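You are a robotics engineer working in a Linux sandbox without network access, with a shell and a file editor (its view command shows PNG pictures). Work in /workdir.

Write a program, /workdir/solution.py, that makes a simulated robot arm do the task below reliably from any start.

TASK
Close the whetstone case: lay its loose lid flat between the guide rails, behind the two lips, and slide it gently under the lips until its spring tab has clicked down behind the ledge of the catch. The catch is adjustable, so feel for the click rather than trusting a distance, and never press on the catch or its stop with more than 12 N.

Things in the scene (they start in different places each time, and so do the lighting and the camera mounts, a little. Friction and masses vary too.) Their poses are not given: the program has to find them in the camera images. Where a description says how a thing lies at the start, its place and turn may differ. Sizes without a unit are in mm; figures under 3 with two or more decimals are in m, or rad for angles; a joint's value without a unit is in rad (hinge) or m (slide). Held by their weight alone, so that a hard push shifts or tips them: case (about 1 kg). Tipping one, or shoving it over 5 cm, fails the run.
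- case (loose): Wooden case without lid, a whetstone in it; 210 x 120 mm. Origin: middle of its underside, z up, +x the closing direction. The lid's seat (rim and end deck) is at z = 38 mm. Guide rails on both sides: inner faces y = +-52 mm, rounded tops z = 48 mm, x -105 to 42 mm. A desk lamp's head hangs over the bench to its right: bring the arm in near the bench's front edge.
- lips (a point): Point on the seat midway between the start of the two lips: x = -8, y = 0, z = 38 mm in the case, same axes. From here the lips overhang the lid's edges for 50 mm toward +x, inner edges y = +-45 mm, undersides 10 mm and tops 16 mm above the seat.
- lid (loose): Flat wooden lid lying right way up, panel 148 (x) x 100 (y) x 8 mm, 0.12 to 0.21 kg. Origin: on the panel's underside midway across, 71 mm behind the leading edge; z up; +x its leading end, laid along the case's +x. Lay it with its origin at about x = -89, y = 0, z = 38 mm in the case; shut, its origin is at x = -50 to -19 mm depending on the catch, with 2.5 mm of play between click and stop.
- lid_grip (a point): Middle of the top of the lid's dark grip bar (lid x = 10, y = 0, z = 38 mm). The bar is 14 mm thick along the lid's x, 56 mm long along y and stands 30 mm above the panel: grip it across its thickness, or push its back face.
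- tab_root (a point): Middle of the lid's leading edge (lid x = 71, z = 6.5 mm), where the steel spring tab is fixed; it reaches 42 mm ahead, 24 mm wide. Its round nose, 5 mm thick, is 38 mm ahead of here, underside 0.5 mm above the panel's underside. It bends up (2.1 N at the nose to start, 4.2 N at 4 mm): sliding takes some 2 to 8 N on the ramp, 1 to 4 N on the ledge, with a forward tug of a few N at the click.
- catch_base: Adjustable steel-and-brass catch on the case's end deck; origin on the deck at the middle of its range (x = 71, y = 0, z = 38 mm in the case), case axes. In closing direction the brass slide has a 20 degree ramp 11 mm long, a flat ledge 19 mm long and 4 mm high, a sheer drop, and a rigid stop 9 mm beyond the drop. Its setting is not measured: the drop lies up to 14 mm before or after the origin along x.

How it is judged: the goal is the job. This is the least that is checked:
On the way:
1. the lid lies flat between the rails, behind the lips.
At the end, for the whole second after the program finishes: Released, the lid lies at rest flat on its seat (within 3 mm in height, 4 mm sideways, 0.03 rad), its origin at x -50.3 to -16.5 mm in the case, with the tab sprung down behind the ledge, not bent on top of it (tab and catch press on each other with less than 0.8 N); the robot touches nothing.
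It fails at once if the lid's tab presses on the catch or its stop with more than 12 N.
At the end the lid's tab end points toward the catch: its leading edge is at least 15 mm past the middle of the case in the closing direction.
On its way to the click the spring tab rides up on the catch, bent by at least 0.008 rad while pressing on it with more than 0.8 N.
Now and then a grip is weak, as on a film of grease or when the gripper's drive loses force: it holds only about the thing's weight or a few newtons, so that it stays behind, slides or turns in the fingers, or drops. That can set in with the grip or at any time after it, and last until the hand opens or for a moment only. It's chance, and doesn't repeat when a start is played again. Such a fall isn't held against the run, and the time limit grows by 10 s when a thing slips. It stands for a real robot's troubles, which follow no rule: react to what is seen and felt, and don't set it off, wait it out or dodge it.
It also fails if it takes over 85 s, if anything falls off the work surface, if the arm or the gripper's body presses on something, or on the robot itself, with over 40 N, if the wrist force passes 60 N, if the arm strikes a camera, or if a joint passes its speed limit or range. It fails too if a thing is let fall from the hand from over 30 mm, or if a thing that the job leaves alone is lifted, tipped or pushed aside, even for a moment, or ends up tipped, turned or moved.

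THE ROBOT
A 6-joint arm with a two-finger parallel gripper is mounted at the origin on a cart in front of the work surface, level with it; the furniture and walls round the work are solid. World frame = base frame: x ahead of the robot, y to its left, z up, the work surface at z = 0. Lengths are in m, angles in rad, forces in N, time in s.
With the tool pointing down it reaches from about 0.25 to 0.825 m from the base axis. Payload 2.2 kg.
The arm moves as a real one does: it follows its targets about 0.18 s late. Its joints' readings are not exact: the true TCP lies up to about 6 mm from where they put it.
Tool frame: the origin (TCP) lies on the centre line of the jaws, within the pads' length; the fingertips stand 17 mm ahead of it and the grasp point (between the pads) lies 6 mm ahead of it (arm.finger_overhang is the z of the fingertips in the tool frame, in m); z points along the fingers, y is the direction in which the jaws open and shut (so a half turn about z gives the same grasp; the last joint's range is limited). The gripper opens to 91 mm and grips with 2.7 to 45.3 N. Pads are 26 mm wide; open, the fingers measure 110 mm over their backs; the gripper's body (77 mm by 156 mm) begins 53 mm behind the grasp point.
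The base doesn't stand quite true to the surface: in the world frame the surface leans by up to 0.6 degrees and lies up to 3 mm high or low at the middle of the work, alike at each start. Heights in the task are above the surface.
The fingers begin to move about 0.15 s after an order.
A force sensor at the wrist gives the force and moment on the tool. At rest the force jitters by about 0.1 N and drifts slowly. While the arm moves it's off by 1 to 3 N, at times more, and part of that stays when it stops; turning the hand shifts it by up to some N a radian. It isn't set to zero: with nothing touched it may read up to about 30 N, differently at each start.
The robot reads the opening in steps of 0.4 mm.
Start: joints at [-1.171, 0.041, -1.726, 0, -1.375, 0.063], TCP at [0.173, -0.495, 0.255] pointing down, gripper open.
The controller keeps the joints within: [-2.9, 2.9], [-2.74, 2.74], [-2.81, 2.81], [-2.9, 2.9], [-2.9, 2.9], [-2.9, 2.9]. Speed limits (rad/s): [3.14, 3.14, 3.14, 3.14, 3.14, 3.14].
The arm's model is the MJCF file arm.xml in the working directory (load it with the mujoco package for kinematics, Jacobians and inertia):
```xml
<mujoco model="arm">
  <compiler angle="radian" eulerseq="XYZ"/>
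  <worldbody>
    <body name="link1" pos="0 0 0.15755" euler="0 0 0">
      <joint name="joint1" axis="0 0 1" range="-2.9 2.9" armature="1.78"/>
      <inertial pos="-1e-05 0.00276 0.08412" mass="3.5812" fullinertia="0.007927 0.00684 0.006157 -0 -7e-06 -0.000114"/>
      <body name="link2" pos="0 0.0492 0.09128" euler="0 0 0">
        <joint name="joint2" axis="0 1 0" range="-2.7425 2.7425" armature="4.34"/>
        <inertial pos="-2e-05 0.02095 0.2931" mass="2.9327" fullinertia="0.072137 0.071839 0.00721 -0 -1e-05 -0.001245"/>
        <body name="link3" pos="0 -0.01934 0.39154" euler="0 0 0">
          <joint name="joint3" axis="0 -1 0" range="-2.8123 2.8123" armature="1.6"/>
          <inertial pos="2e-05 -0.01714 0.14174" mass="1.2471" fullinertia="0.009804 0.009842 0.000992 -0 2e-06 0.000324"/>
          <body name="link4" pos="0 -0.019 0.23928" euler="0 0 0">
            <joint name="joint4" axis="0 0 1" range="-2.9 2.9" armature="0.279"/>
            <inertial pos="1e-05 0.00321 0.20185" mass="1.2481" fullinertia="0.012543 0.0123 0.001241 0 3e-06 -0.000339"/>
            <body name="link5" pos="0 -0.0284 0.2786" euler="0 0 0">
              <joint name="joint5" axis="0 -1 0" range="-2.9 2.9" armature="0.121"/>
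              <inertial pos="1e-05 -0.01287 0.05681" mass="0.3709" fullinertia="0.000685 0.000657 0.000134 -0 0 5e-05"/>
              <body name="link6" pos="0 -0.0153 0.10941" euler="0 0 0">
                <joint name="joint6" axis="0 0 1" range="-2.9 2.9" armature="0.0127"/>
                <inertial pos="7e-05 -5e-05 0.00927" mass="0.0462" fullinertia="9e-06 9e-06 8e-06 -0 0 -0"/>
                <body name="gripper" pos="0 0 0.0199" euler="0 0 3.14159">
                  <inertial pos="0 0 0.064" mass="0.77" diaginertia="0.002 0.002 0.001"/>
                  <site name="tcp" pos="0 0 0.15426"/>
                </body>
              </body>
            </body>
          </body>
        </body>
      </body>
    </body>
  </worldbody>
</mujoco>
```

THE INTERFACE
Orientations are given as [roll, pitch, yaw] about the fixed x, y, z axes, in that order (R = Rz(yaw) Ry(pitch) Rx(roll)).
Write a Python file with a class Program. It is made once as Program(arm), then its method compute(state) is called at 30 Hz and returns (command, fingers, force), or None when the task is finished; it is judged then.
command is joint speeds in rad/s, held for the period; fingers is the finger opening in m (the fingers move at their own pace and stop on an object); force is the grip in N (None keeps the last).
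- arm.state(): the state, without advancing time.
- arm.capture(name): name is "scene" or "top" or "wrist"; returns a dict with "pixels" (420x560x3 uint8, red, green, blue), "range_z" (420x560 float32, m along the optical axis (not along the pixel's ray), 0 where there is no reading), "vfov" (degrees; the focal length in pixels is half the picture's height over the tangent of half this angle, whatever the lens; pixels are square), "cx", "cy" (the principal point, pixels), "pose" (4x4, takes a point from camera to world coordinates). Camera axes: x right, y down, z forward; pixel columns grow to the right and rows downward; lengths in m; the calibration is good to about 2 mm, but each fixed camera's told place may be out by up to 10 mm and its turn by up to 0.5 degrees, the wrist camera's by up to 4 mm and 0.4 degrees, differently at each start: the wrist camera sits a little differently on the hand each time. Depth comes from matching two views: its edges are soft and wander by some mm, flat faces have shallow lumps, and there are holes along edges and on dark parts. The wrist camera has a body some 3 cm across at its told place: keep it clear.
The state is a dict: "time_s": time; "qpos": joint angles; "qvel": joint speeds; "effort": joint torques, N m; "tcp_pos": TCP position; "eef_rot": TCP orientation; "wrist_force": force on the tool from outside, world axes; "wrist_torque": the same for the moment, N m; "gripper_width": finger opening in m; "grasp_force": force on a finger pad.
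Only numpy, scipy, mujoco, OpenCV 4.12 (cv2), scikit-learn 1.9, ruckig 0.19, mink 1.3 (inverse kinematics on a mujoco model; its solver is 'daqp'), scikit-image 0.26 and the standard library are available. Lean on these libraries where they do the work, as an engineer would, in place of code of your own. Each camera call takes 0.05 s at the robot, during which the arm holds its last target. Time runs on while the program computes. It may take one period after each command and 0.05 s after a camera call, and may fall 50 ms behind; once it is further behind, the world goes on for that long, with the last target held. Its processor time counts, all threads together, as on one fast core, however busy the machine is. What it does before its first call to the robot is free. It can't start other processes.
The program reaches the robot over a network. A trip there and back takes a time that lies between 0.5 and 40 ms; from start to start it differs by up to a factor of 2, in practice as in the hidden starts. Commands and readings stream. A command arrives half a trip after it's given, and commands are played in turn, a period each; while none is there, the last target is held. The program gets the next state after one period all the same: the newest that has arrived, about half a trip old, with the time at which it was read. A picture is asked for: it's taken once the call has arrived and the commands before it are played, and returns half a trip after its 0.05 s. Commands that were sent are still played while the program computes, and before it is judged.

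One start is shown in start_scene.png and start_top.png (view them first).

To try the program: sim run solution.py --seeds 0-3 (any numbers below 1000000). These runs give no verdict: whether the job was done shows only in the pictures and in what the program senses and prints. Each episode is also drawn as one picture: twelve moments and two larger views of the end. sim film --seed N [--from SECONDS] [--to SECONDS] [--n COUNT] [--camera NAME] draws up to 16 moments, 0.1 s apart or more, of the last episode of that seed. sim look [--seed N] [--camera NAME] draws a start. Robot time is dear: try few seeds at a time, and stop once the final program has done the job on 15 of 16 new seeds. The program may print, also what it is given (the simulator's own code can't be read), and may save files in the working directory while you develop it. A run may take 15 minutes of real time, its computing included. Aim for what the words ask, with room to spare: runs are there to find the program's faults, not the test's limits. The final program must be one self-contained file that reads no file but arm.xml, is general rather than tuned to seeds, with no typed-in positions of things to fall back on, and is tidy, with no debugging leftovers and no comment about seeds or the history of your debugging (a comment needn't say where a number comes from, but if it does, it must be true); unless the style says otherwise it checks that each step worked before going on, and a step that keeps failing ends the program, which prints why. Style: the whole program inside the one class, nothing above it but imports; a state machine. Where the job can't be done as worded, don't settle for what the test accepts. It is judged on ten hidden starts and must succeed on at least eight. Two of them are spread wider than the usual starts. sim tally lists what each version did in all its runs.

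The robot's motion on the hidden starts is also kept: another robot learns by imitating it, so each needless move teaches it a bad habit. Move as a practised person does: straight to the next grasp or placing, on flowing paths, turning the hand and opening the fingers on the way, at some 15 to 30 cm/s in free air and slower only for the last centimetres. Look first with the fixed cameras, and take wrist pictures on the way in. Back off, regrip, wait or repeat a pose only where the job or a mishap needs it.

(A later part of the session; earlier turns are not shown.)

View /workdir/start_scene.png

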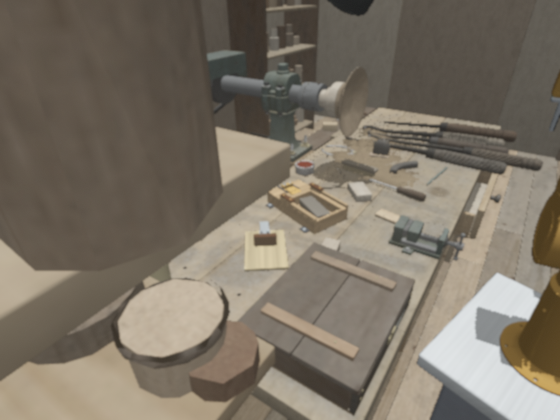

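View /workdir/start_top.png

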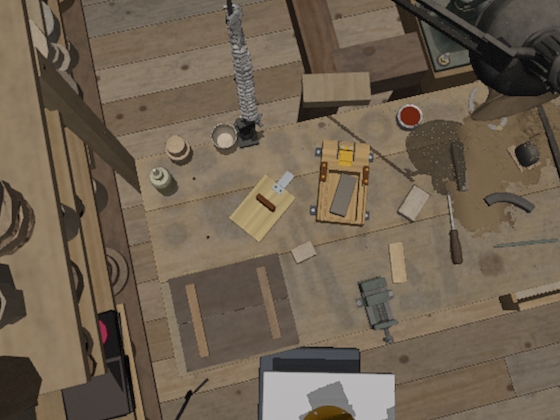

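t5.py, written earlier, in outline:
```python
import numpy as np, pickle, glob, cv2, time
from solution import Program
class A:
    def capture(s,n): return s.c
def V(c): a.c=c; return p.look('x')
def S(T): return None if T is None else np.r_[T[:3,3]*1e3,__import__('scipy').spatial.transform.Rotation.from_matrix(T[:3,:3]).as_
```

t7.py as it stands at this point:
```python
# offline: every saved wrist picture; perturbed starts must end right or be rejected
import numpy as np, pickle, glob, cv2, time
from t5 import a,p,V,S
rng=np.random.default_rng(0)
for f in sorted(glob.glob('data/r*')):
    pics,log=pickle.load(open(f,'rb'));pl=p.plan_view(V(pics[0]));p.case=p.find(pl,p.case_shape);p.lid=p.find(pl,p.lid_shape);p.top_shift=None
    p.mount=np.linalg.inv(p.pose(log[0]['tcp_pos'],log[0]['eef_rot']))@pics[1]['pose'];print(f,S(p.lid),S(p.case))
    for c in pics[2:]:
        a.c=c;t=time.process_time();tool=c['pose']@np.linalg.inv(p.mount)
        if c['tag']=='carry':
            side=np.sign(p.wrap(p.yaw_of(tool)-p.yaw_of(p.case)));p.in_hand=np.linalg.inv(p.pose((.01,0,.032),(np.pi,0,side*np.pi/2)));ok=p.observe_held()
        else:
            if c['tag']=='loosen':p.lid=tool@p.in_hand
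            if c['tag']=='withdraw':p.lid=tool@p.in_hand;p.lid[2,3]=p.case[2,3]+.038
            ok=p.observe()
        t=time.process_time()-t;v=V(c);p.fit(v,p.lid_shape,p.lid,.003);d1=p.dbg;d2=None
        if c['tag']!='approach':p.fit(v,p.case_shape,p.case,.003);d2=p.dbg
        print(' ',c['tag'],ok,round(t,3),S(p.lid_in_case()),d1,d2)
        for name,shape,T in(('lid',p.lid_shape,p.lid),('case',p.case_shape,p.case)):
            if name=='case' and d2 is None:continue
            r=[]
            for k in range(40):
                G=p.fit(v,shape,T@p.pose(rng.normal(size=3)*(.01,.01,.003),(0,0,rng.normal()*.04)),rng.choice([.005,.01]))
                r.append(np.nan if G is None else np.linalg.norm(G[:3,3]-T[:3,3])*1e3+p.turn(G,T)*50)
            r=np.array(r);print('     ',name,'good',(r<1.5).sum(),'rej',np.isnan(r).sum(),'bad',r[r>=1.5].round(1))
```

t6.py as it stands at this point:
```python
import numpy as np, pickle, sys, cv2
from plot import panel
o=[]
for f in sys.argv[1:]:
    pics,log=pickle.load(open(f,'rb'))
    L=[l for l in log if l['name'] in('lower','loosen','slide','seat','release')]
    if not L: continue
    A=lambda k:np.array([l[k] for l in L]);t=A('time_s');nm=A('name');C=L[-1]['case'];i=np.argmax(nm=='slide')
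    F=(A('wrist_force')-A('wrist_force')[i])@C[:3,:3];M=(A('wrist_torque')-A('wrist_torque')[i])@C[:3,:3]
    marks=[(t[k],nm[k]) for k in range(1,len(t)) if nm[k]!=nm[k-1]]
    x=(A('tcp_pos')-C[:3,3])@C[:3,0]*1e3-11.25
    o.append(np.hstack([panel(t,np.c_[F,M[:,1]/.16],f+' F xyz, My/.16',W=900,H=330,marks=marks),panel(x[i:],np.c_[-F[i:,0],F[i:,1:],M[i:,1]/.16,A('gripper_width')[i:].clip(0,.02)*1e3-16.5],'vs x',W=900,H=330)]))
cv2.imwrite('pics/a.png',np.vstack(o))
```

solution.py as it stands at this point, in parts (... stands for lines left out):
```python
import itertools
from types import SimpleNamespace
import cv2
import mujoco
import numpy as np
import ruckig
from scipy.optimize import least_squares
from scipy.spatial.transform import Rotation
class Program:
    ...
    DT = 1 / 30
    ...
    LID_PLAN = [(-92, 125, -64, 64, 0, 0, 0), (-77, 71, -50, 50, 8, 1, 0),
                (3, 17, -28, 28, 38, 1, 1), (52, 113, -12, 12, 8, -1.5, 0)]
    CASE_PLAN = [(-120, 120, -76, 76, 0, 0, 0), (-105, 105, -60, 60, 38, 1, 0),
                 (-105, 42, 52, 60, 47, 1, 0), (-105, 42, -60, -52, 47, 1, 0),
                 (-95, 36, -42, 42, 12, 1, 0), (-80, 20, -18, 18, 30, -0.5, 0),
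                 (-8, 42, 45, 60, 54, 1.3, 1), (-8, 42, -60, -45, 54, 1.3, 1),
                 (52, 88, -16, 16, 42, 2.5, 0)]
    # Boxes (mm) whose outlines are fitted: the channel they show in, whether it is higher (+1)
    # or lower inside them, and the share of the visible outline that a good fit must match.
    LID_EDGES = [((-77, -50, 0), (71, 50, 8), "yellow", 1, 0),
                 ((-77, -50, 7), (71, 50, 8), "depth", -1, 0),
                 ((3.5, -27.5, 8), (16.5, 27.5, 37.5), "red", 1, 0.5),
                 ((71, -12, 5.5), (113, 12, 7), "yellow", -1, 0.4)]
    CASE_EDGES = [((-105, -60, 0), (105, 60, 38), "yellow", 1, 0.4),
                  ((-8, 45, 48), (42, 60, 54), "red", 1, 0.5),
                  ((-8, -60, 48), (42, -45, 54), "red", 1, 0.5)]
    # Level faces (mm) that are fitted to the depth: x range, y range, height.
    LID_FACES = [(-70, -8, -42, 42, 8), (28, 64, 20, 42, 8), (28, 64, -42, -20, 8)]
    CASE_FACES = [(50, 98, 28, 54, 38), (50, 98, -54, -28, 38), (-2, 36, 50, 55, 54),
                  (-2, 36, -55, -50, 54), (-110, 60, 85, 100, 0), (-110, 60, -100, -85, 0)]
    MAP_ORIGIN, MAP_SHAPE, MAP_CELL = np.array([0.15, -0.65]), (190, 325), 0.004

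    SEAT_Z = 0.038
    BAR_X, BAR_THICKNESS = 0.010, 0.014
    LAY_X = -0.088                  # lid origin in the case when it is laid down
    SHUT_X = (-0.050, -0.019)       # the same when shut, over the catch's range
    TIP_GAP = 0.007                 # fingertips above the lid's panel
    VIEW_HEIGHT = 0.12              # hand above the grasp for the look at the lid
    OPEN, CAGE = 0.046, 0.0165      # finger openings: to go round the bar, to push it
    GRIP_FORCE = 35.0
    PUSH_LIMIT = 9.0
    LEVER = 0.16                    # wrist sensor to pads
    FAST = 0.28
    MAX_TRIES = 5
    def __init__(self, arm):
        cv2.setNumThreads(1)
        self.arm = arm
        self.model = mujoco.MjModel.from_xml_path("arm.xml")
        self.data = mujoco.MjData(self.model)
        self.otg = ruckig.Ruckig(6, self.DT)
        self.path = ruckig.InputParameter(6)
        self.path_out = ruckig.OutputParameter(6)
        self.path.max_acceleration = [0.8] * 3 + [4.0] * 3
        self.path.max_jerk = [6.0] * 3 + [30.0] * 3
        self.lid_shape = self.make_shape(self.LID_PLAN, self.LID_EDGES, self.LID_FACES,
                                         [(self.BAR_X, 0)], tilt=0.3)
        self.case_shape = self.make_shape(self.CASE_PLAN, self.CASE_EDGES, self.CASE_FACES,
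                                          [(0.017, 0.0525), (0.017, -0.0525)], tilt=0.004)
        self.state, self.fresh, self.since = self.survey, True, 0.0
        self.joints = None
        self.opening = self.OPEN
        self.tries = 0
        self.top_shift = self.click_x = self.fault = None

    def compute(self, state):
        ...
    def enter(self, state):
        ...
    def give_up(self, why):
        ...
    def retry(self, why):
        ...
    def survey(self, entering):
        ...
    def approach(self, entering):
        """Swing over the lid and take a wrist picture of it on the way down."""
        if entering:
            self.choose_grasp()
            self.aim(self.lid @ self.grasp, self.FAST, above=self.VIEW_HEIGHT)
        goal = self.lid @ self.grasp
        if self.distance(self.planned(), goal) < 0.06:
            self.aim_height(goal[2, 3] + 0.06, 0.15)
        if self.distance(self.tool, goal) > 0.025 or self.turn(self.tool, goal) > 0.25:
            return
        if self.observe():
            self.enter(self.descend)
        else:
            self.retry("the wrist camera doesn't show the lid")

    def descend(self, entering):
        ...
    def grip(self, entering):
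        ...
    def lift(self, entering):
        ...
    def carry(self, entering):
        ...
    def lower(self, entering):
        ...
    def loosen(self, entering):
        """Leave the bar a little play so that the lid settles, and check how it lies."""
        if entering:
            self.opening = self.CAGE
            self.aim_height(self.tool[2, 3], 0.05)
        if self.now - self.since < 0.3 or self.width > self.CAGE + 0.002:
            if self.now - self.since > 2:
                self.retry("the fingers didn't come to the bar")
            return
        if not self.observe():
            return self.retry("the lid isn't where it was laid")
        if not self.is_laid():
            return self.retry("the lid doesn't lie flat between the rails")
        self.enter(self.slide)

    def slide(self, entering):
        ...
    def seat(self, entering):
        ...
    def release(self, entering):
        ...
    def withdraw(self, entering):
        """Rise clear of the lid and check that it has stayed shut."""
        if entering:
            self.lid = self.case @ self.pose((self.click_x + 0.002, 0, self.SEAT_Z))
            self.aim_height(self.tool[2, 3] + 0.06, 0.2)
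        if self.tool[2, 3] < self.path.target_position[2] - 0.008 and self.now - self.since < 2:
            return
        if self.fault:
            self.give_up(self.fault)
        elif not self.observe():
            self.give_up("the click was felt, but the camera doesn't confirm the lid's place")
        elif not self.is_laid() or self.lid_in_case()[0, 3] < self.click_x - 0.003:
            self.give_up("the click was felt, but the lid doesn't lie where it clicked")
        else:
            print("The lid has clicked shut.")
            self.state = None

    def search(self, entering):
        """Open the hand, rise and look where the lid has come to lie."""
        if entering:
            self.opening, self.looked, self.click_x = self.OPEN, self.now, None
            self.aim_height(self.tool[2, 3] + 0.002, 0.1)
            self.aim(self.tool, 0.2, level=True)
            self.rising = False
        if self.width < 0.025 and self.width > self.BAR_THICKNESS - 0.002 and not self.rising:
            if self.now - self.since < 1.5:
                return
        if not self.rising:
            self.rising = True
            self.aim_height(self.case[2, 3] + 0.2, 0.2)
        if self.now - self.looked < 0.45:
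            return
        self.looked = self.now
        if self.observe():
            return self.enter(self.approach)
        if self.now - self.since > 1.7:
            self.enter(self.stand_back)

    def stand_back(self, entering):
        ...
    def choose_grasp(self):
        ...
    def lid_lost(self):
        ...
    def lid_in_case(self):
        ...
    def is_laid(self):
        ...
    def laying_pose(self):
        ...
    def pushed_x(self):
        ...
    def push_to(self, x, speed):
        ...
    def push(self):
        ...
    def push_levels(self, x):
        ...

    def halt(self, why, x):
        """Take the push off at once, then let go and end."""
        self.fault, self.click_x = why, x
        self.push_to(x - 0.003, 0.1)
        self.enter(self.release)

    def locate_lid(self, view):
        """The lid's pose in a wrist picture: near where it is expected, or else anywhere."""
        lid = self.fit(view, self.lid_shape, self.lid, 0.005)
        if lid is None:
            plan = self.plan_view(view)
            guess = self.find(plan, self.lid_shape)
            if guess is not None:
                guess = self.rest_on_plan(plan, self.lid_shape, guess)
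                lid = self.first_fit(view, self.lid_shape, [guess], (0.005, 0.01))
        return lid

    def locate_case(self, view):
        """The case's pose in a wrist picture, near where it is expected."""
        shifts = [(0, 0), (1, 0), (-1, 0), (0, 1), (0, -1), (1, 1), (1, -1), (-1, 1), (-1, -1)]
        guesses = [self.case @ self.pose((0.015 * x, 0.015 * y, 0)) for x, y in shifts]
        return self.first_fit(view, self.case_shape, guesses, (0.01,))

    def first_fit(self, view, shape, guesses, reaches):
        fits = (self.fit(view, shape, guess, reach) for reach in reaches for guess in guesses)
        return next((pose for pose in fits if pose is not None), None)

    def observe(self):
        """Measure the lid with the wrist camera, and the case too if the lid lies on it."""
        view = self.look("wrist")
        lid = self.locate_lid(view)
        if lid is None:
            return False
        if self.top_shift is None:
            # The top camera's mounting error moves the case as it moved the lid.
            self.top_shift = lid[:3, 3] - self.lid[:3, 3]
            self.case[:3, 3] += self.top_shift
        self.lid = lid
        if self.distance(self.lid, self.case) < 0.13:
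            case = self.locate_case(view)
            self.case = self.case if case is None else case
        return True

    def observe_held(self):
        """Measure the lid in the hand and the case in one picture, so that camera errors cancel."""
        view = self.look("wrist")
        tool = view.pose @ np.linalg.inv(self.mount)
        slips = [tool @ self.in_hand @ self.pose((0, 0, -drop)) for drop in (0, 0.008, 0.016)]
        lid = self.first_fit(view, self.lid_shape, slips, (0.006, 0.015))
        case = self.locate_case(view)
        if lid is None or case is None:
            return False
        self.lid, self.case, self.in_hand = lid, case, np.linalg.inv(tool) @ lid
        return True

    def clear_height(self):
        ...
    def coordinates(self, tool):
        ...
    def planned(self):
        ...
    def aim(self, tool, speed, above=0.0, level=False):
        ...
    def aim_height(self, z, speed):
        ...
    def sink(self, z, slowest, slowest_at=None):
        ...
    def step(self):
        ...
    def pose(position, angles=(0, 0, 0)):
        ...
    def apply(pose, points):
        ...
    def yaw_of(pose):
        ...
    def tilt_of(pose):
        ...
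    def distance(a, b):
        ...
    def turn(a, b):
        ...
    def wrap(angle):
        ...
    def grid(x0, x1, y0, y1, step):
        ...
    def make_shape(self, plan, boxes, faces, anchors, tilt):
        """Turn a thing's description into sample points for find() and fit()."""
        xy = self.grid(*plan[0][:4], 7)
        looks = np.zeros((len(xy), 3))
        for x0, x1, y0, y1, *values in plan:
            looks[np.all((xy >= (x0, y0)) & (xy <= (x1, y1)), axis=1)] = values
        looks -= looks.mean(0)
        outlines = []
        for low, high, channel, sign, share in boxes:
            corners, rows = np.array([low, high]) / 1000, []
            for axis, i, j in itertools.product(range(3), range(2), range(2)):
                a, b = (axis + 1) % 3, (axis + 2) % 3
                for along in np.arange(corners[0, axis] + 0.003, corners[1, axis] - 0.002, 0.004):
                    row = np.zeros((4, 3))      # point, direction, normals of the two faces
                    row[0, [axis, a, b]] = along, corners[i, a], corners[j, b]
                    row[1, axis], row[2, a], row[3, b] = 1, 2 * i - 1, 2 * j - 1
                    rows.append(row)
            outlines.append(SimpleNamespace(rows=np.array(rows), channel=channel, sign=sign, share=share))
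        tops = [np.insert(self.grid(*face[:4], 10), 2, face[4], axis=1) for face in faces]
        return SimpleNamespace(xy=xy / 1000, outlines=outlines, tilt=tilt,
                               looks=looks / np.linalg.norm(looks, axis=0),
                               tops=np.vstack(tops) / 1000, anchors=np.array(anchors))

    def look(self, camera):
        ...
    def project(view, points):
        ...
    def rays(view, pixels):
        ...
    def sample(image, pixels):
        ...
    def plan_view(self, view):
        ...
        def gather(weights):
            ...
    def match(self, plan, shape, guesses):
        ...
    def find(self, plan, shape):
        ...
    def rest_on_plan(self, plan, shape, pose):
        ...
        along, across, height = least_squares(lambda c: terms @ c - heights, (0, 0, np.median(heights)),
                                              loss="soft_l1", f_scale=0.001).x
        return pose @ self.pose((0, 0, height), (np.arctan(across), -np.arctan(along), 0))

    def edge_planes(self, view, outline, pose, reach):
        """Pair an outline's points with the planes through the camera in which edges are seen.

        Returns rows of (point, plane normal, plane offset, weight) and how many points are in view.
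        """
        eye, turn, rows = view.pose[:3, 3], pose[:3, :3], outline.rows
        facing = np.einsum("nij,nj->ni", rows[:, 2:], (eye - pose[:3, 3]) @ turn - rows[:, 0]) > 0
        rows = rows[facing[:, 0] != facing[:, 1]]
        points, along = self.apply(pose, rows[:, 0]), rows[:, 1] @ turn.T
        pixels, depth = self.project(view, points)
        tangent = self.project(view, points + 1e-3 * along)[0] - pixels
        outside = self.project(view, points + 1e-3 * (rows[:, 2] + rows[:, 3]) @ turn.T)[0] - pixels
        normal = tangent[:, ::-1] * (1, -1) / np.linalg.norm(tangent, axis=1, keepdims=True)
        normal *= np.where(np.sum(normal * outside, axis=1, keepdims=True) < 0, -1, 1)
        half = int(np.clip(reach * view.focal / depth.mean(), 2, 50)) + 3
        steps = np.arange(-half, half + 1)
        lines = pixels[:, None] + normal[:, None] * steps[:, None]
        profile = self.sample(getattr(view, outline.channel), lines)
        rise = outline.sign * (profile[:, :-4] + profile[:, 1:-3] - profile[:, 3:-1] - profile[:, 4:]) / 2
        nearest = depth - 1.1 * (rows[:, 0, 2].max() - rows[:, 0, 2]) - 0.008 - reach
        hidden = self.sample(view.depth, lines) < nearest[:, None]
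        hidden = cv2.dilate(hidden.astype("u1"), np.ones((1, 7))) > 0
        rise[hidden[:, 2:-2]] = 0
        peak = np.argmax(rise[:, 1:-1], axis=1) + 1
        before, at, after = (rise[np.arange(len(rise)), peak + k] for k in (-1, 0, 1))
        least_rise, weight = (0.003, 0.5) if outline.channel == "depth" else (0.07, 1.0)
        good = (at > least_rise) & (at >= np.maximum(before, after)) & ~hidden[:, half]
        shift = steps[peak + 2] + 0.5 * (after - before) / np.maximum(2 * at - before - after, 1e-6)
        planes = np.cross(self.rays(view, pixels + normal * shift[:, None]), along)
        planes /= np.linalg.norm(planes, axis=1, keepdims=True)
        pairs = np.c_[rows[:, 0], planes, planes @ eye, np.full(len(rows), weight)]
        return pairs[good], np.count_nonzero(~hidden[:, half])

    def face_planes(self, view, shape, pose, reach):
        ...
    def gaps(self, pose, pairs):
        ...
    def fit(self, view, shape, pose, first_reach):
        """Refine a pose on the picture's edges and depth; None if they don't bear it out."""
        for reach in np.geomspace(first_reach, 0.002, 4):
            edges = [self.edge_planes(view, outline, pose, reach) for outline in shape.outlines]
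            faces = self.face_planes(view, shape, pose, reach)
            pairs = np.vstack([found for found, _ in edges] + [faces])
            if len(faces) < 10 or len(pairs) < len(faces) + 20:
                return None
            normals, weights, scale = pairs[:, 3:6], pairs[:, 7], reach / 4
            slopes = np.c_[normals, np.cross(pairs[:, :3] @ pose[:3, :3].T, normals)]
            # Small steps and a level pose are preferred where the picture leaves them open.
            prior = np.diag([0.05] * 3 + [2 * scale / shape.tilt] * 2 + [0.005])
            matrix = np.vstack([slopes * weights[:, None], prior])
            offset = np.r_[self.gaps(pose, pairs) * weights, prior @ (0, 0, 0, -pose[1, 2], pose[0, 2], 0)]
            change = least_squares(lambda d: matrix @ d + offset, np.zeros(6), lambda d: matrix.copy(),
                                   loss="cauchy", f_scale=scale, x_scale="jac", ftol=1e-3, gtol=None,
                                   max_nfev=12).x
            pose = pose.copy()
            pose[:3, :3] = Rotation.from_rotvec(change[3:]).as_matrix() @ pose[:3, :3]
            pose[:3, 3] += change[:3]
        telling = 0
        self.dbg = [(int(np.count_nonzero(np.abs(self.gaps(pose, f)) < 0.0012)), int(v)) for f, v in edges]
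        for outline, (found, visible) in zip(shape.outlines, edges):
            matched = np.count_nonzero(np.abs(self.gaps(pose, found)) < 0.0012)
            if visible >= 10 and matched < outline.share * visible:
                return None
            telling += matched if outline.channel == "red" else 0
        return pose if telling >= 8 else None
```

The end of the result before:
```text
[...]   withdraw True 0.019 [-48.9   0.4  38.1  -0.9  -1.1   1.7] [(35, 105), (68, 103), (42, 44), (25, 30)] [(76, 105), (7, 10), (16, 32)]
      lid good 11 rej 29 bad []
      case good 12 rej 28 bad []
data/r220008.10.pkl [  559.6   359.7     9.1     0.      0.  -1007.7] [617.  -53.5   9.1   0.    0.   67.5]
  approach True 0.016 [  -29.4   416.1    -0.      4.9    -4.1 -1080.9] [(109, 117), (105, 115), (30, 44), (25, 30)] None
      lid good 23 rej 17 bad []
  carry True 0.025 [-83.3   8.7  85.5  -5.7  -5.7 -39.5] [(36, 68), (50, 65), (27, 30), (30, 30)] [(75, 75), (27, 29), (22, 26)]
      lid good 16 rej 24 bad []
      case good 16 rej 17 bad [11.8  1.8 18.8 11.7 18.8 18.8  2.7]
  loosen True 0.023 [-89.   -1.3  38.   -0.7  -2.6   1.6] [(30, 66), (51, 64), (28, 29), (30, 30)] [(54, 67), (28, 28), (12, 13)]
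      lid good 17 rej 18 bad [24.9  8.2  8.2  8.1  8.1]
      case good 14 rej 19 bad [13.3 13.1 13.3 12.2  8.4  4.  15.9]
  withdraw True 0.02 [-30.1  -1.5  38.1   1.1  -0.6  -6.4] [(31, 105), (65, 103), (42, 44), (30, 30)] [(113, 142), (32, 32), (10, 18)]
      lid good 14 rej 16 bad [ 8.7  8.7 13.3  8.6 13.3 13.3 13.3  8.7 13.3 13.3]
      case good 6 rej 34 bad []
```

```bash
cd /workdir; cat > t8.py <<'E'
import numpy as np, pickle, glob, cv2, time
from t5 import a,p,V,S
def draw(im,v,shape,T):
    for o in shape.outlines:
        for u in p.project(v,p.apply(T,o.rows[:,0]))[0]: cv2.circle(im,tuple((u*16).astype(int).tolist()),10,(255,0,0),-1,16,4)
if __name__=='__main__':
 o=[]
 for f in sorted(glob.glob('data/r*')):
    pics,log=pickle.load(open(f,'rb'));pl=p.plan_view(V(pics[0]));p.case=p.find(pl,p.case_shape);p.lid=p.find(pl,p.lid_shape);p.top_shift=None
    p.mount=np.linalg.inv(p.pose(log[0]['tcp_pos'],log[0]['eef_rot']))@pics[1]['pose'];a.c=c=pics[2];p.observe()
    print(S(p.lid),p.top_shift,'grip',S(p.lid@p.pose((.01,0,0))),'tool',S(c['pose']@np.linalg.inv(p.mount)),'mount',S(p.mount))
    d=[l for l in log if l['name']=='descend'];print(d[0]['cmd'],d[-1]['cmd'])
    im=c['pixels'][...,::-1].copy();draw(im,V(c),p.lid_shape,p.lid);o.append(im)
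 cv2.imwrite('pics/a.png',np.hstack(o))
E
python t8.py
```

View /workdir/pics/a.png

```text
[  551.7   244.1     1.      3.1    -0.3 -1036.9] [ 0.0087 -0.0105 -0.0019] grip [  556.8   235.5     1.      3.1    -0.3 -1036.9] tool [  534.9   230.    148.5 -3141.5    -0.7   447.8] mount [  71.    22.8 -133.8 -266.4   -0.2 1571.5]
[ 0.5434  0.2459  0.1134  3.1415 -0.0001  0.4799] [ 0.5454  0.2522  0.0443  3.1402 -0.0024  0.5244]
[568.2 320.4   1.2  -3.1  -8.5 366.4] [-0.0004  0.0078  0.0003] grip [577.6 323.9   1.3  -3.1  -8.5 366.4] tool [  566.    303.6   142.7 -3141.2     0.2 -1199.3] mount [  71.    22.8 -133.8 -266.5   -0.2 1571.5]
[ 0.574   0.3162  0.1067  3.1418 -0.0001 -1.2001] [ 0.5773  0.3239  0.0333  3.1501 -0.0031 -1.2045]
[  553.3   356.4    -1.1     4.9    -4.1 -1013.4] [-0.0063 -0.0033 -0.0102] grip [  558.6   347.9    -1.1     4.9    -4.1 -1013.4] tool [  552.9   335.1   154.8 -3141.4    -0.8   512.9] mount [  71.    22.8 -133.8 -266.4   -0.2 1571.5]
[ 0.5606  0.3512  0.1196  3.1415 -0.0001  0.5424] [ 0.5584  0.3479  0.0309  3.1375 -0.0049  0.5574]
```

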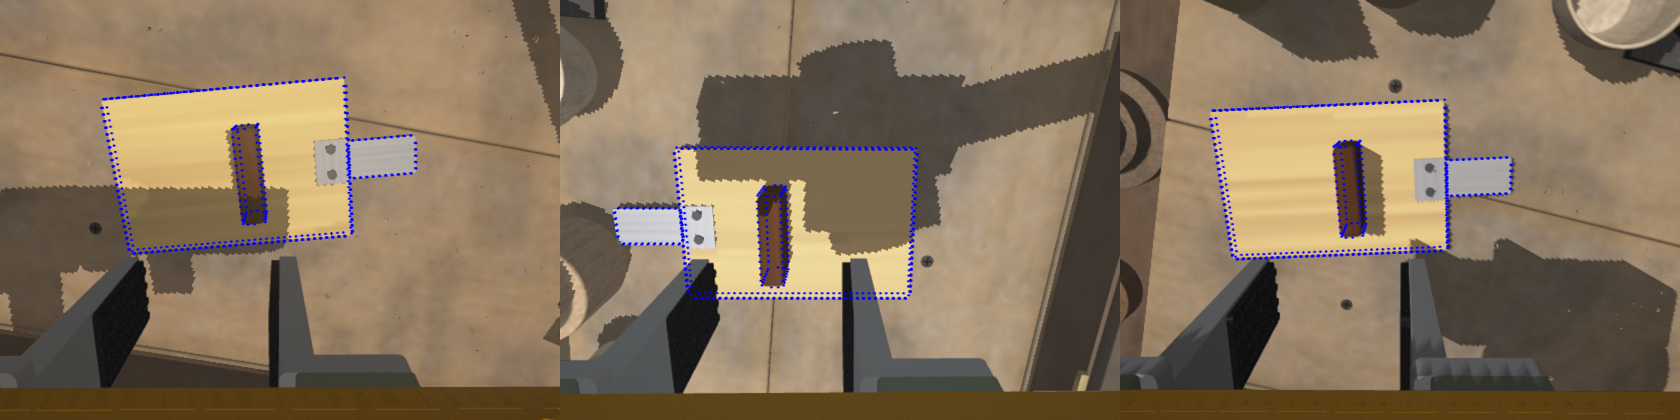

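```bash
cd /workdir; python - <<'E'
s=open('solution.py').read()
def rep(a,b):
    global s
    assert s.count(a)>=1,a
    s=s.replace(a,b)
def between(a,b,new):
    global s
    i=s.index(a);j=s.index(b,i) if b else len(s)
    s=s[:i]+new+s[j:]
rep("Returns rows of (point, plane normal, plane offset, weight) and how many points are in view.","Returns rows of (point, plane normal, plane offset, weight, edge's axis), and the\n        axes of all the points that are in view.")
rep('''        pairs = np.c_[rows[:, 0], planes, planes @ eye, np.full(len(rows), weight)]
        return pairs[good], np.count_nonzero(~hidden[:, half])''','''        axes = rows[:, 1].argmax(axis=1)
        pairs = np.c_[rows[:, 0], planes, planes @ eye, np.full(len(rows), weight), axes]
        return pairs[good], axes[~hidden[:, half]]''')
rep("np.vstack([found for found, _ in edges] + [faces])","np.vstack([found[:, :8] for found, _ in edges] + [faces])")
between("        telling = 0",None,'''        return pose if self.borne_out(shape, pose, edges) else None

    def borne_out(self, shape, pose, edges):
        """Whether every part's edges are seen where they should be, both lengthwise and across."""
        coloured = np.zeros(2)
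        self.dbg = []
        for outline, (found, in_view) in zip(shape.outlines, edges):
            close = np.abs(self.gaps(pose, found)) < 0.0015
            matched = np.bincount(found[close, 8].astype(int), minlength=2)[:2]
            visible = np.bincount(in_view, minlength=2)[:2]
            self.dbg.append(f"{matched[0]}/{visible[0]},{matched[1]}/{visible[1]}")
            if np.any((visible >= 6) & (matched < outline.share * visible)):
                return False
            coloured += matched * (outline.share > 0)
        return coloured[0] >= 8 and coloured[1] >= 3
''')
rep('"red", 1, 0.5),\n                 ((71','"red", 1, 0.3),\n                 ((71')
rep('"yellow", 1, 0.4),','"yellow", 1, 0.2),')
rep('"red", 1, 0.5)','"red", 1, 0.3)')
rep('''        if self.distance(self.lid, self.case) < 0.13:
            case = self.locate_case(view)
''','''        if self.distance(self.lid, self.case) < 0.13:
            case = self.locate_case(view)
''')
between("    def locate_case","    def first_fit",'''    def locate_case(self, view):
        """The case's pose in a wrist picture, near where it is expected."""
        if self.case_measured:
            return self.fit(view, self.case_shape, self.case, 0.005)
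        shifts = [(0, 0), (1, 0), (-1, 0), (0, 1), (0, -1), (1, 1), (1, -1), (-1, 1), (-1, -1)]
        guesses = [self.case @ self.pose((0.015 * x, 0.015 * y, 0)) for x, y in shifts]
        case = self.first_fit(view, self.case_shape, guesses, (0.01,))
        self.case_measured = case is not None
        return case

''')
rep("        self.tries = 0\n","        self.tries, self.case_measured = 0, False\n")
rep("            self.rising = False\n","            self.rising = self.case_measured = False\n")
rep('''        case = self.locate_case(view)
        if lid is None or case is None:
            return False
''','''        case = None if lid is None else self.locate_case(view)
        if case is None:
            return False
''')
open('solution.py','w').write(s)
E
sed -i 's/p.top_shift=None$/p.top_shift=None;p.case_measured=False/' t7.py; OMP_NUM_THREADS=1 python t7.py
```

```text
data/r219998.19.pkl [  543.    254.7     3.      0.      0.  -1069.7] [ 626.4  -75.3    3.     0.     0.  -129.5]
  approach True 0.045 [-125.3  316.5    0.     3.1   -0.3 -907.3] ['71/71,47/48', '70/71,41/48', '4/4,16/26', '20/20,10/10'] None
      lid good 22 rej 18 bad []
data/r220006.07.pkl [568.6 312.6   0.9   0.    0.  371.6] [530.4  -4.7   0.9   0.    0.  174.5]
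  approach True 0.015 [ 92.7 305.8   0.   -3.1  -8.5 191.9] ['60/60,35/42', '60/60,36/42', '4/4,26/26', '20/20,5/10'] None
      lid good 24 rej 16 bad []
  carry True 0.021 [-76.    8.1  94.6  -2.3  -2.4  -0.8] ['22/47,27/45', '47/47,39/45', '3/3,19/22', '13/13,0/5'] ['47/48,6/6', '5/5,3/3', '24/24,2/3']
      lid good 19 rej 21 bad []
      case good 15 rej 25 bad []
  loosen True 0.021 [-86.8  -0.1  37.6  -3.   -2.5   1.5] ['21/43,29/45', '35/43,39/45', '3/3,21/22', '13/13,0/5'] ['33/33,2/25']
      lid good 20 rej 19 bad [16.4]
      case good 0 rej 40 bad []
  withdraw True 0.018 [-48.1   0.1  37.4  -2.7  -3.4   0.4] ['10/60,24/43', '34/60,34/43', '4/4,26/26', '20/20,5/10'] ['66/66,0/29']
      lid good 11 rej 27 bad [ 9.4 12.1]
      case good 0 rej 40 bad []
data/r220008.10.pkl [  559.6   359.7     9.1     0.      0.  -1007.7] [617.  -53.5   9.1   0.    0.   67.5]
  approach True 0.014 [  -29.4   416.1    -0.      4.9    -4.1 -1080.9] ['67/67,40/48', '65/67,42/48', '4/4,24/26', '20/20,5/10'] None
      lid good 23 rej 17 bad []
  carry True 0.021 [-83.3   8.7  85.5  -5.7  -5.7 -39.5] ['16/36,20/31', '32/34,25/31', '2/2,19/21', '20/20,10/10'] ['65/65,0/0', '23/23,3/5', '22/22,3/3']
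      lid good 16 rej 24 bad []
      case good 16 rej 20 bad [19.1 18.8 18.8 18.8]
  loosen True 0.024 [-87.3  -0.6  37.9  -1.5  -3.1  -1.8] ['14/35,16/30', '34/34,24/30', '2/2,19/20', '20/20,10/10'] ['44/44,1/14']
      lid good 17 rej 22 bad [24.9]
      case good 0 rej 40 bad []
  withdraw True 0.017 [-30.1  -1.5  38.1   1.1  -0.6  -6.4] ['0/55,30/48', '25/55,41/48', '4/4,26/26', '20/20,10/10'] ['67/67,28/57', '24/24,6/6', '9/14,3/3']
      lid good 14 rej 23 bad [12.3 10.2 10.4]
      case good 6 rej 34 bad []
```

```bash
cd /workdir; cat > t9.py <<'E'
import numpy as np, pickle, glob, cv2, time
from t5 import a,p,V,S
o=[]
for f,k in(('data/r219998.19.pkl',2),('data/r220008.10.pkl',2),('data/r220006.07.pkl',5),('data/r220008.10.pkl',5)):
    pics,log=pickle.load(open(f,'rb'));c=pics[k];v=V(c)
    n=lambda x,lo,hi:cv2.cvtColor((np.clip((x-lo)/(hi-lo),0,1)*255).astype('u1'),8)
    o.append(np.vstack([c['pixels'][...,::-1],n(v.red,0,.6),n(v.yellow,0,.7)])[:,20:500])
cv2.imwrite('pics/a.png',np.hstack(o))
E
python t9.py
```

View /workdir/pics/a.png

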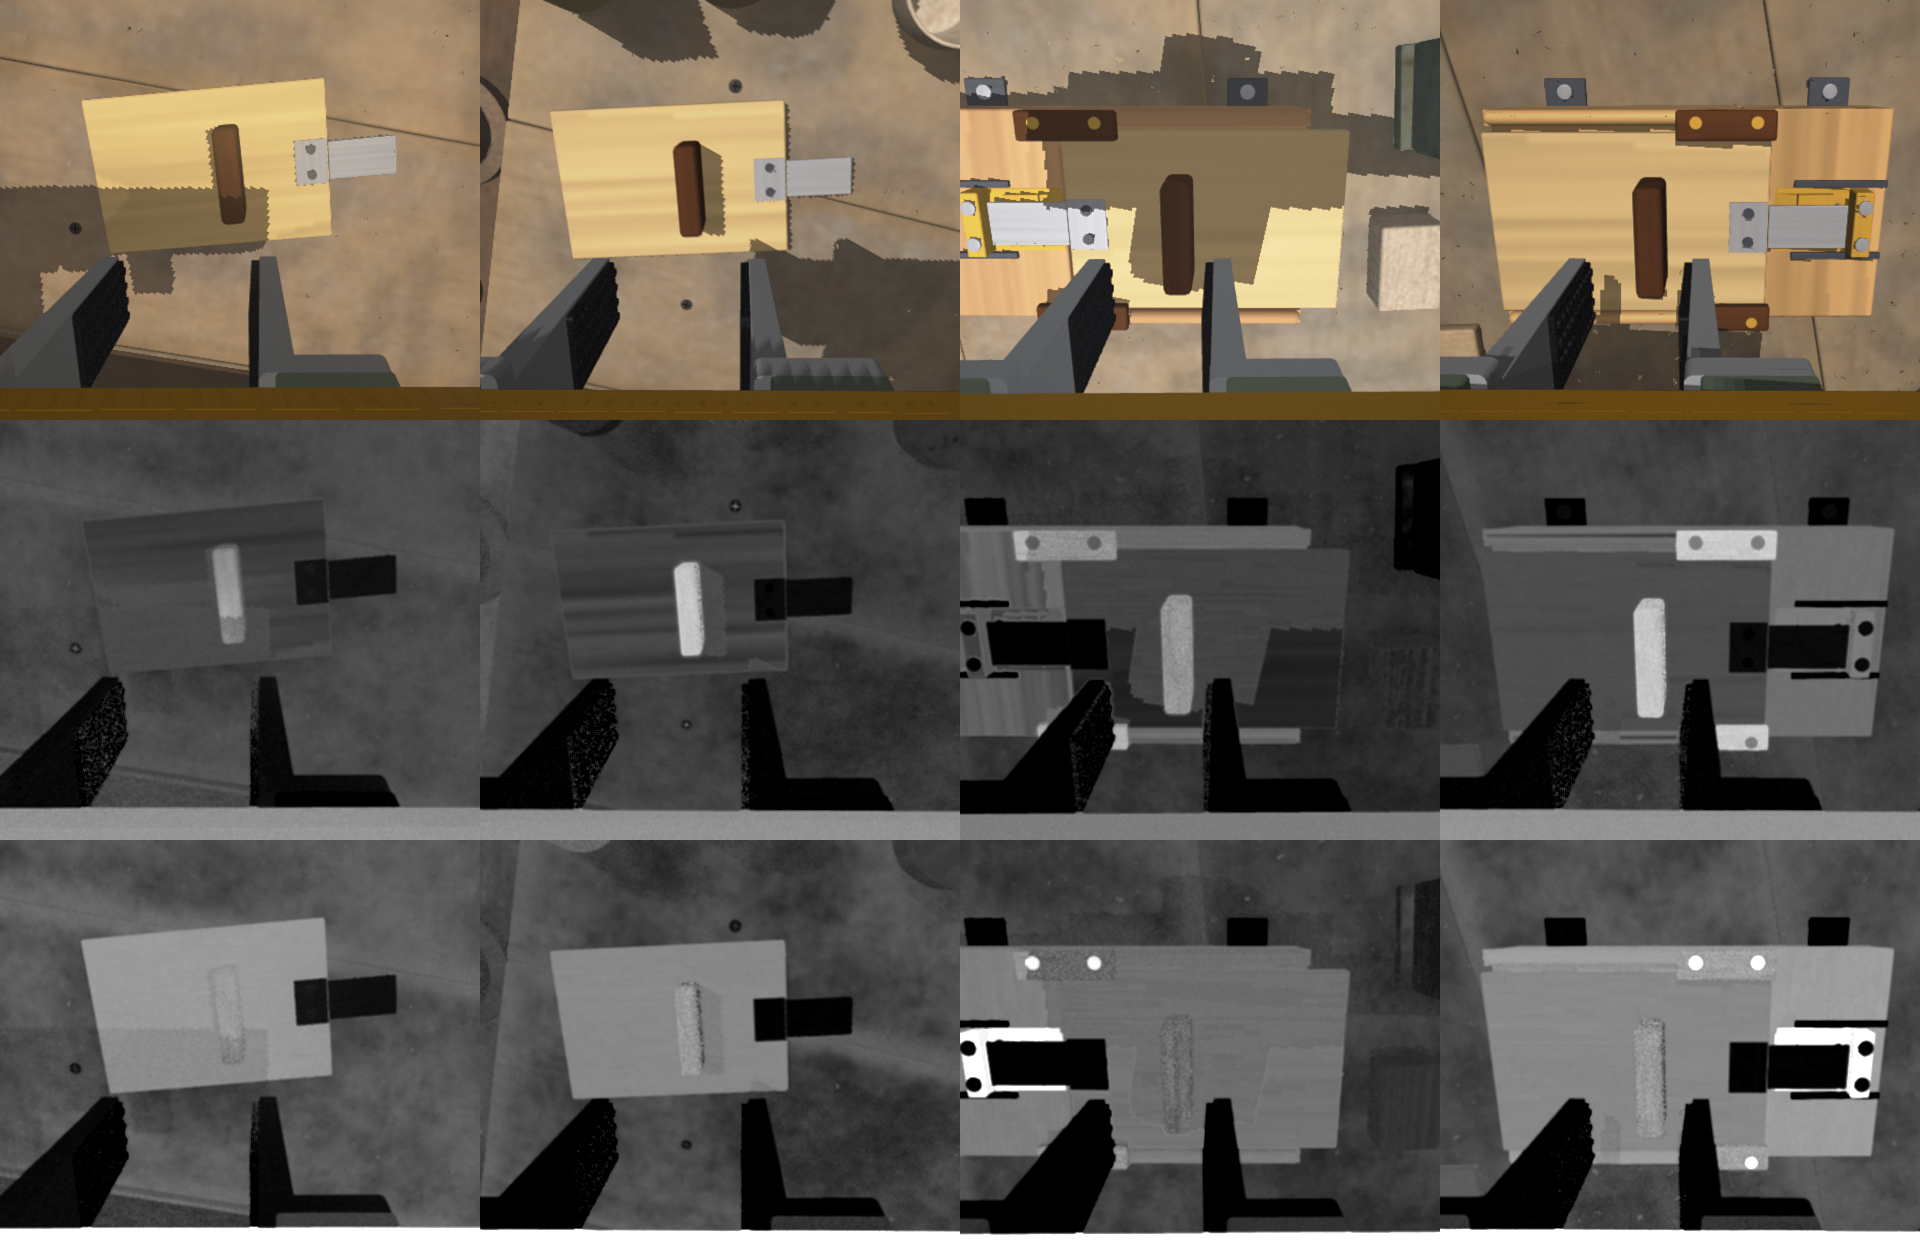

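```bash
cd /workdir; python - <<'E'
s=open('solution.py').read()
def rep(a,b):
    global s
    assert s.count(a)>=1,a
    s=s.replace(a,b)
def between(a,b,new):
    global s
    i=s.index(a);j=s.index(b,i) if b else len(s)
    s=s[:i]+new+s[j:]
between('    # Boxes (mm) whose','    # Level faces','''    # Boxes (mm) whose outlines are fitted: the channel they show in, whether it is higher (+1) or
    # lower inside them, and the shares of their lengthwise and crosswise edges a fit must match.
    LID_EDGES = [((-77, -50, 0), (71, 50, 8), "yellow", 1, (0, 0)),
                 ((-77, -50, 7), (71, 50, 8), "depth", -1, (0, 0.3)),
                 ((3.5, -27.5, 8), (16.5, 27.5, 37.5), "red", 1, (0, 0.45)),
                 ((71, -12, 5.5), (113, 12, 7), "yellow", -1, (0.4, 0))]
    CASE_EDGES = [((-105, -60, 0), (105, 60, 38), "yellow", 1, (0.3, 0)),
                  ((-8, 45, 48), (42, 60, 54), "red", 1, (0.3, 0.2)),
                  ((-8, -60, 48), (42, -45, 54), "red", 1, (0.3, 0.2))]
''')
rep("np.arange(corners[0, axis] + 0.003, corners[1, axis] - 0.002, 0.004)","np.arange(corners[0, axis] + 0.0025, corners[1, axis] - 0.002, spacing)")
rep("            corners, rows = np.array([low, high]) / 1000, []\n","            corners, rows = np.array([low, high]) / 1000, []\n            spacing = 0.0025 if channel == \"red\" else 0.004\n")
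rep("(0.07, 1.0)","(0.05, 1.0)")
between('        return pose if self.borne_out',None,'''        return self.support(shape, pose, edges), pose

    def support(self, shape, pose, edges):
        """How many edge points bear a pose out; 0 if a part is missing that should be seen."""
        total = np.zeros(2)
        self.dbg = []
        for outline, (found, in_view) in zip(shape.outlines, edges):
            close = np.abs(self.gaps(pose, found)) < 0.0015
            matched = np.bincount(found[close, 8].astype(int), minlength=2)[:2]
            visible = np.bincount(in_view, minlength=2)[:2]
            self.dbg.append(f"{matched[0]}/{visible[0]},{matched[1]}/{visible[1]}")
            if np.any((visible >= 8) & (matched < outline.share * visible)):
                return 0
            total += matched
        return total.sum() if total[0] >= 25 and total[1] >= 4 else 0

    def best_fit(self, view, shape, guesses, reach):
        """The best supported of the poses that the guesses lead to; None if none is supported."""
        support, pose = max((self.fit(view, shape, guess, reach) for guess in guesses), key=lambda f: f[0])
        return pose if support else None
''')
rep('''"""Refine a pose on the picture's edges and depth; None if they don't bear it out."""''','''"""Refine a pose on the picture's edges and depth; returns its support and the pose."""''')
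rep('''len(faces) + 20:
                return None''','''len(faces) + 20:
                return 0, pose''')
between("    def locate_lid","    def observe(",'''    def follow_lid(self, view):
        """The lid's pose in a wrist picture, near where it is expected."""
        return self.best_fit(view, self.lid_shape, [self.lid], 0.005)

    def seek_lid(self, view):
        """The lid's pose, anywhere in a wrist picture."""
        plan = self.plan_view(view)
        guess = self.find(plan, self.lid_shape)
        if guess is None:
            return None
        return self.best_fit(view, self.lid_shape, [self.rest_on_plan(plan, self.lid_shape, guess)], 0.006)

    def locate_case(self, view):
        """The case's pose in a wrist picture, near where it is expected."""
        if self.case_measured:
            return self.best_fit(view, self.case_shape, [self.case], 0.004)
        for y in (0, 0.014, -0.014):
            guesses = [self.case @ self.pose((x, y, 0)) for x in (-0.013, 0, 0.013)]
            case = self.best_fit(view, self.case_shape, guesses, 0.01)
            if case is not None:
                self.case_measured = True
                return case
        return None

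''')
rep("def observe(self):","def observe(self, *ways):")
rep("        lid = self.locate_lid(view)\n","        lid = next((pose for pose in (way(view) for way in ways) if pose is not None), None)\n")
between("        slips = [","        case = None if lid",'''        self.lid = tool @ self.in_hand
        lid = self.follow_lid(view)
        if lid is None:
            slips = [self.lid @ self.pose((0, 0, -drop), (roll, 0, 0))
                     for drop in (0.005, 0.015) for roll in (-0.2, 0, 0.2)]
            lid = self.best_fit(view, self.lid_shape, slips, 0.01)
''')
rep('''        if self.observe():
            self.enter(self.descend)''','''        if self.observe(self.seek_lid):
            self.enter(self.descend)''')
rep("if self.observe():","if self.observe(self.seek_lid):")
rep("not self.observe():","not self.observe(self.follow_lid, self.seek_lid):")
open('solution.py','w').write(s)
s=open('t7.py').read()
s=s.replace("ok=p.observe()","ok=p.observe(p.seek_lid) if c['tag'] in('approach','search') else p.observe(p.follow_lid,p.seek_lid)")
s=s.replace("G=p.fit(v,shape,T@p.pose(rng.normal(size=3)*(.01,.01,.003),(0,0,rng.normal()*.04)),rng.choice([.005,.01]))","""T2=T@p.pose(rng.normal(size=3)*((.008,.008,.003) if name=='case' else (.003,.003,.002)),(0,0,rng.normal()*.025))
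                if name=='case':p.case=T2;p.case_measured=False;G=p.locate_case(v);p.case=T
                else:G=p.best_fit(v,shape,[T2],.005)""").replace("range(40)","range(20)")
s=s.replace("sorted(glob.glob('data/r*'))","sys.argv[1:]").replace("import numpy","import sys,numpy")
s=s.replace("        a.c=c;","        if c['cam']=='top':continue\n        a.c=c;")
s=s.replace("print('     ',name,","p.case_measured=d2 is not None;print('     ',name,")
open('t7.py','w').write(s)
E
OMP_NUM_THREADS=1 python t7.py data/r*
```

```text
data/r219998.19.pkl [  543.    254.7     3.      0.      0.  -1069.7] [ 626.4  -75.3    3.     0.     0.  -129.5]
  approach True 0.035 [-125.3  316.5    0.     3.    -0.4 -907.3] ['71/71,47/48', '70/71,41/48', '8/8,34/42', '20/20,10/10'] None
      lid good 20 rej 0 bad []
data/r220006.07.pkl [568.6 312.6   0.9   0.    0.  371.6] [530.4  -4.7   0.9   0.    0.  174.5]
  approach True 0.036 [ 92.7 305.8   0.   -3.2  -8.9 191.4] ['60/60,35/42', '59/60,36/42', '8/8,42/42', '20/20,5/10'] None
      lid good 20 rej 0 bad []
  carry True 0.037 [-76.1   8.1  94.7  -1.9  -2.7  -0.4] ['23/47,27/45', '47/47,39/45', '6/6,33/35', '13/13,0/5'] ['49/49,6/6', '8/8,5/5', '38/38,5/5']
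      lid good 20 rej 0 bad []
      case good 19 rej 0 bad [12.6]
  loosen True 0.022 [-87.2  -0.1  37.8  -3.8  -1.    1.3] ['21/43,29/45', '38/43,39/45', '7/7,32/34', '13/13,0/5'] ['33/33,2/25', '0/0,0/0', '4/4,5/5']
      lid good 20 rej 0 bad []
      case good 20 rej 0 bad []
  withdraw True 0.018 [-49.    0.5  38.1  -1.3  -1.3   1.7] ['10/60,24/43', '33/60,34/43', '8/8,42/42', '20/20,5/10'] ['66/66,0/29', '2/4,6/7', '21/38,10/10']
      lid good 19 rej 1 bad []
      case good 20 rej 0 bad []
data/r220008.10.pkl [  559.6   359.7     9.1     0.      0.  -1007.7] [617.  -53.5   9.1   0.    0.   67.5]
  approach True 0.033 [  -29.4   416.1     0.      5.     -3.8 -1081.2] ['67/67,47/48', '65/67,42/48', '8/8,39/42', '20/20,10/10'] None
      lid good 20 rej 0 bad []
  carry True 0.038 [-83.2   8.7  85.6  -5.6  -5.6 -39.4] ['15/35,20/31', '32/34,25/31', '4/4,30/35', '20/20,10/10'] ['64/64,0/0', '36/36,5/8', '36/36,5/5']
      lid good 19 rej 1 bad []
      case good 20 rej 0 bad []
  loosen True 0.021 [-89.1  -1.4  37.8   0.9  -2.9   2. ] ['14/35,17/30', '34/34,24/30', '4/4,32/34', '20/20,10/10'] ['44/44,1/14', '38/38,5/5', '18/19,0/0']
      lid good 19 rej 1 bad []
      case good 20 rej 0 bad []
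  withdraw True 0.021 [-30.1  -1.5  38.1   1.3  -0.3  -7.2] ['1/55,30/48', '26/55,40/48', '8/8,42/42', '20/20,10/10'] ['67/67,28/57', '38/38,10/10', '13/22,5/5']
      lid good 18 rej 2 bad []
      case good 20 rej 0 bad []
```

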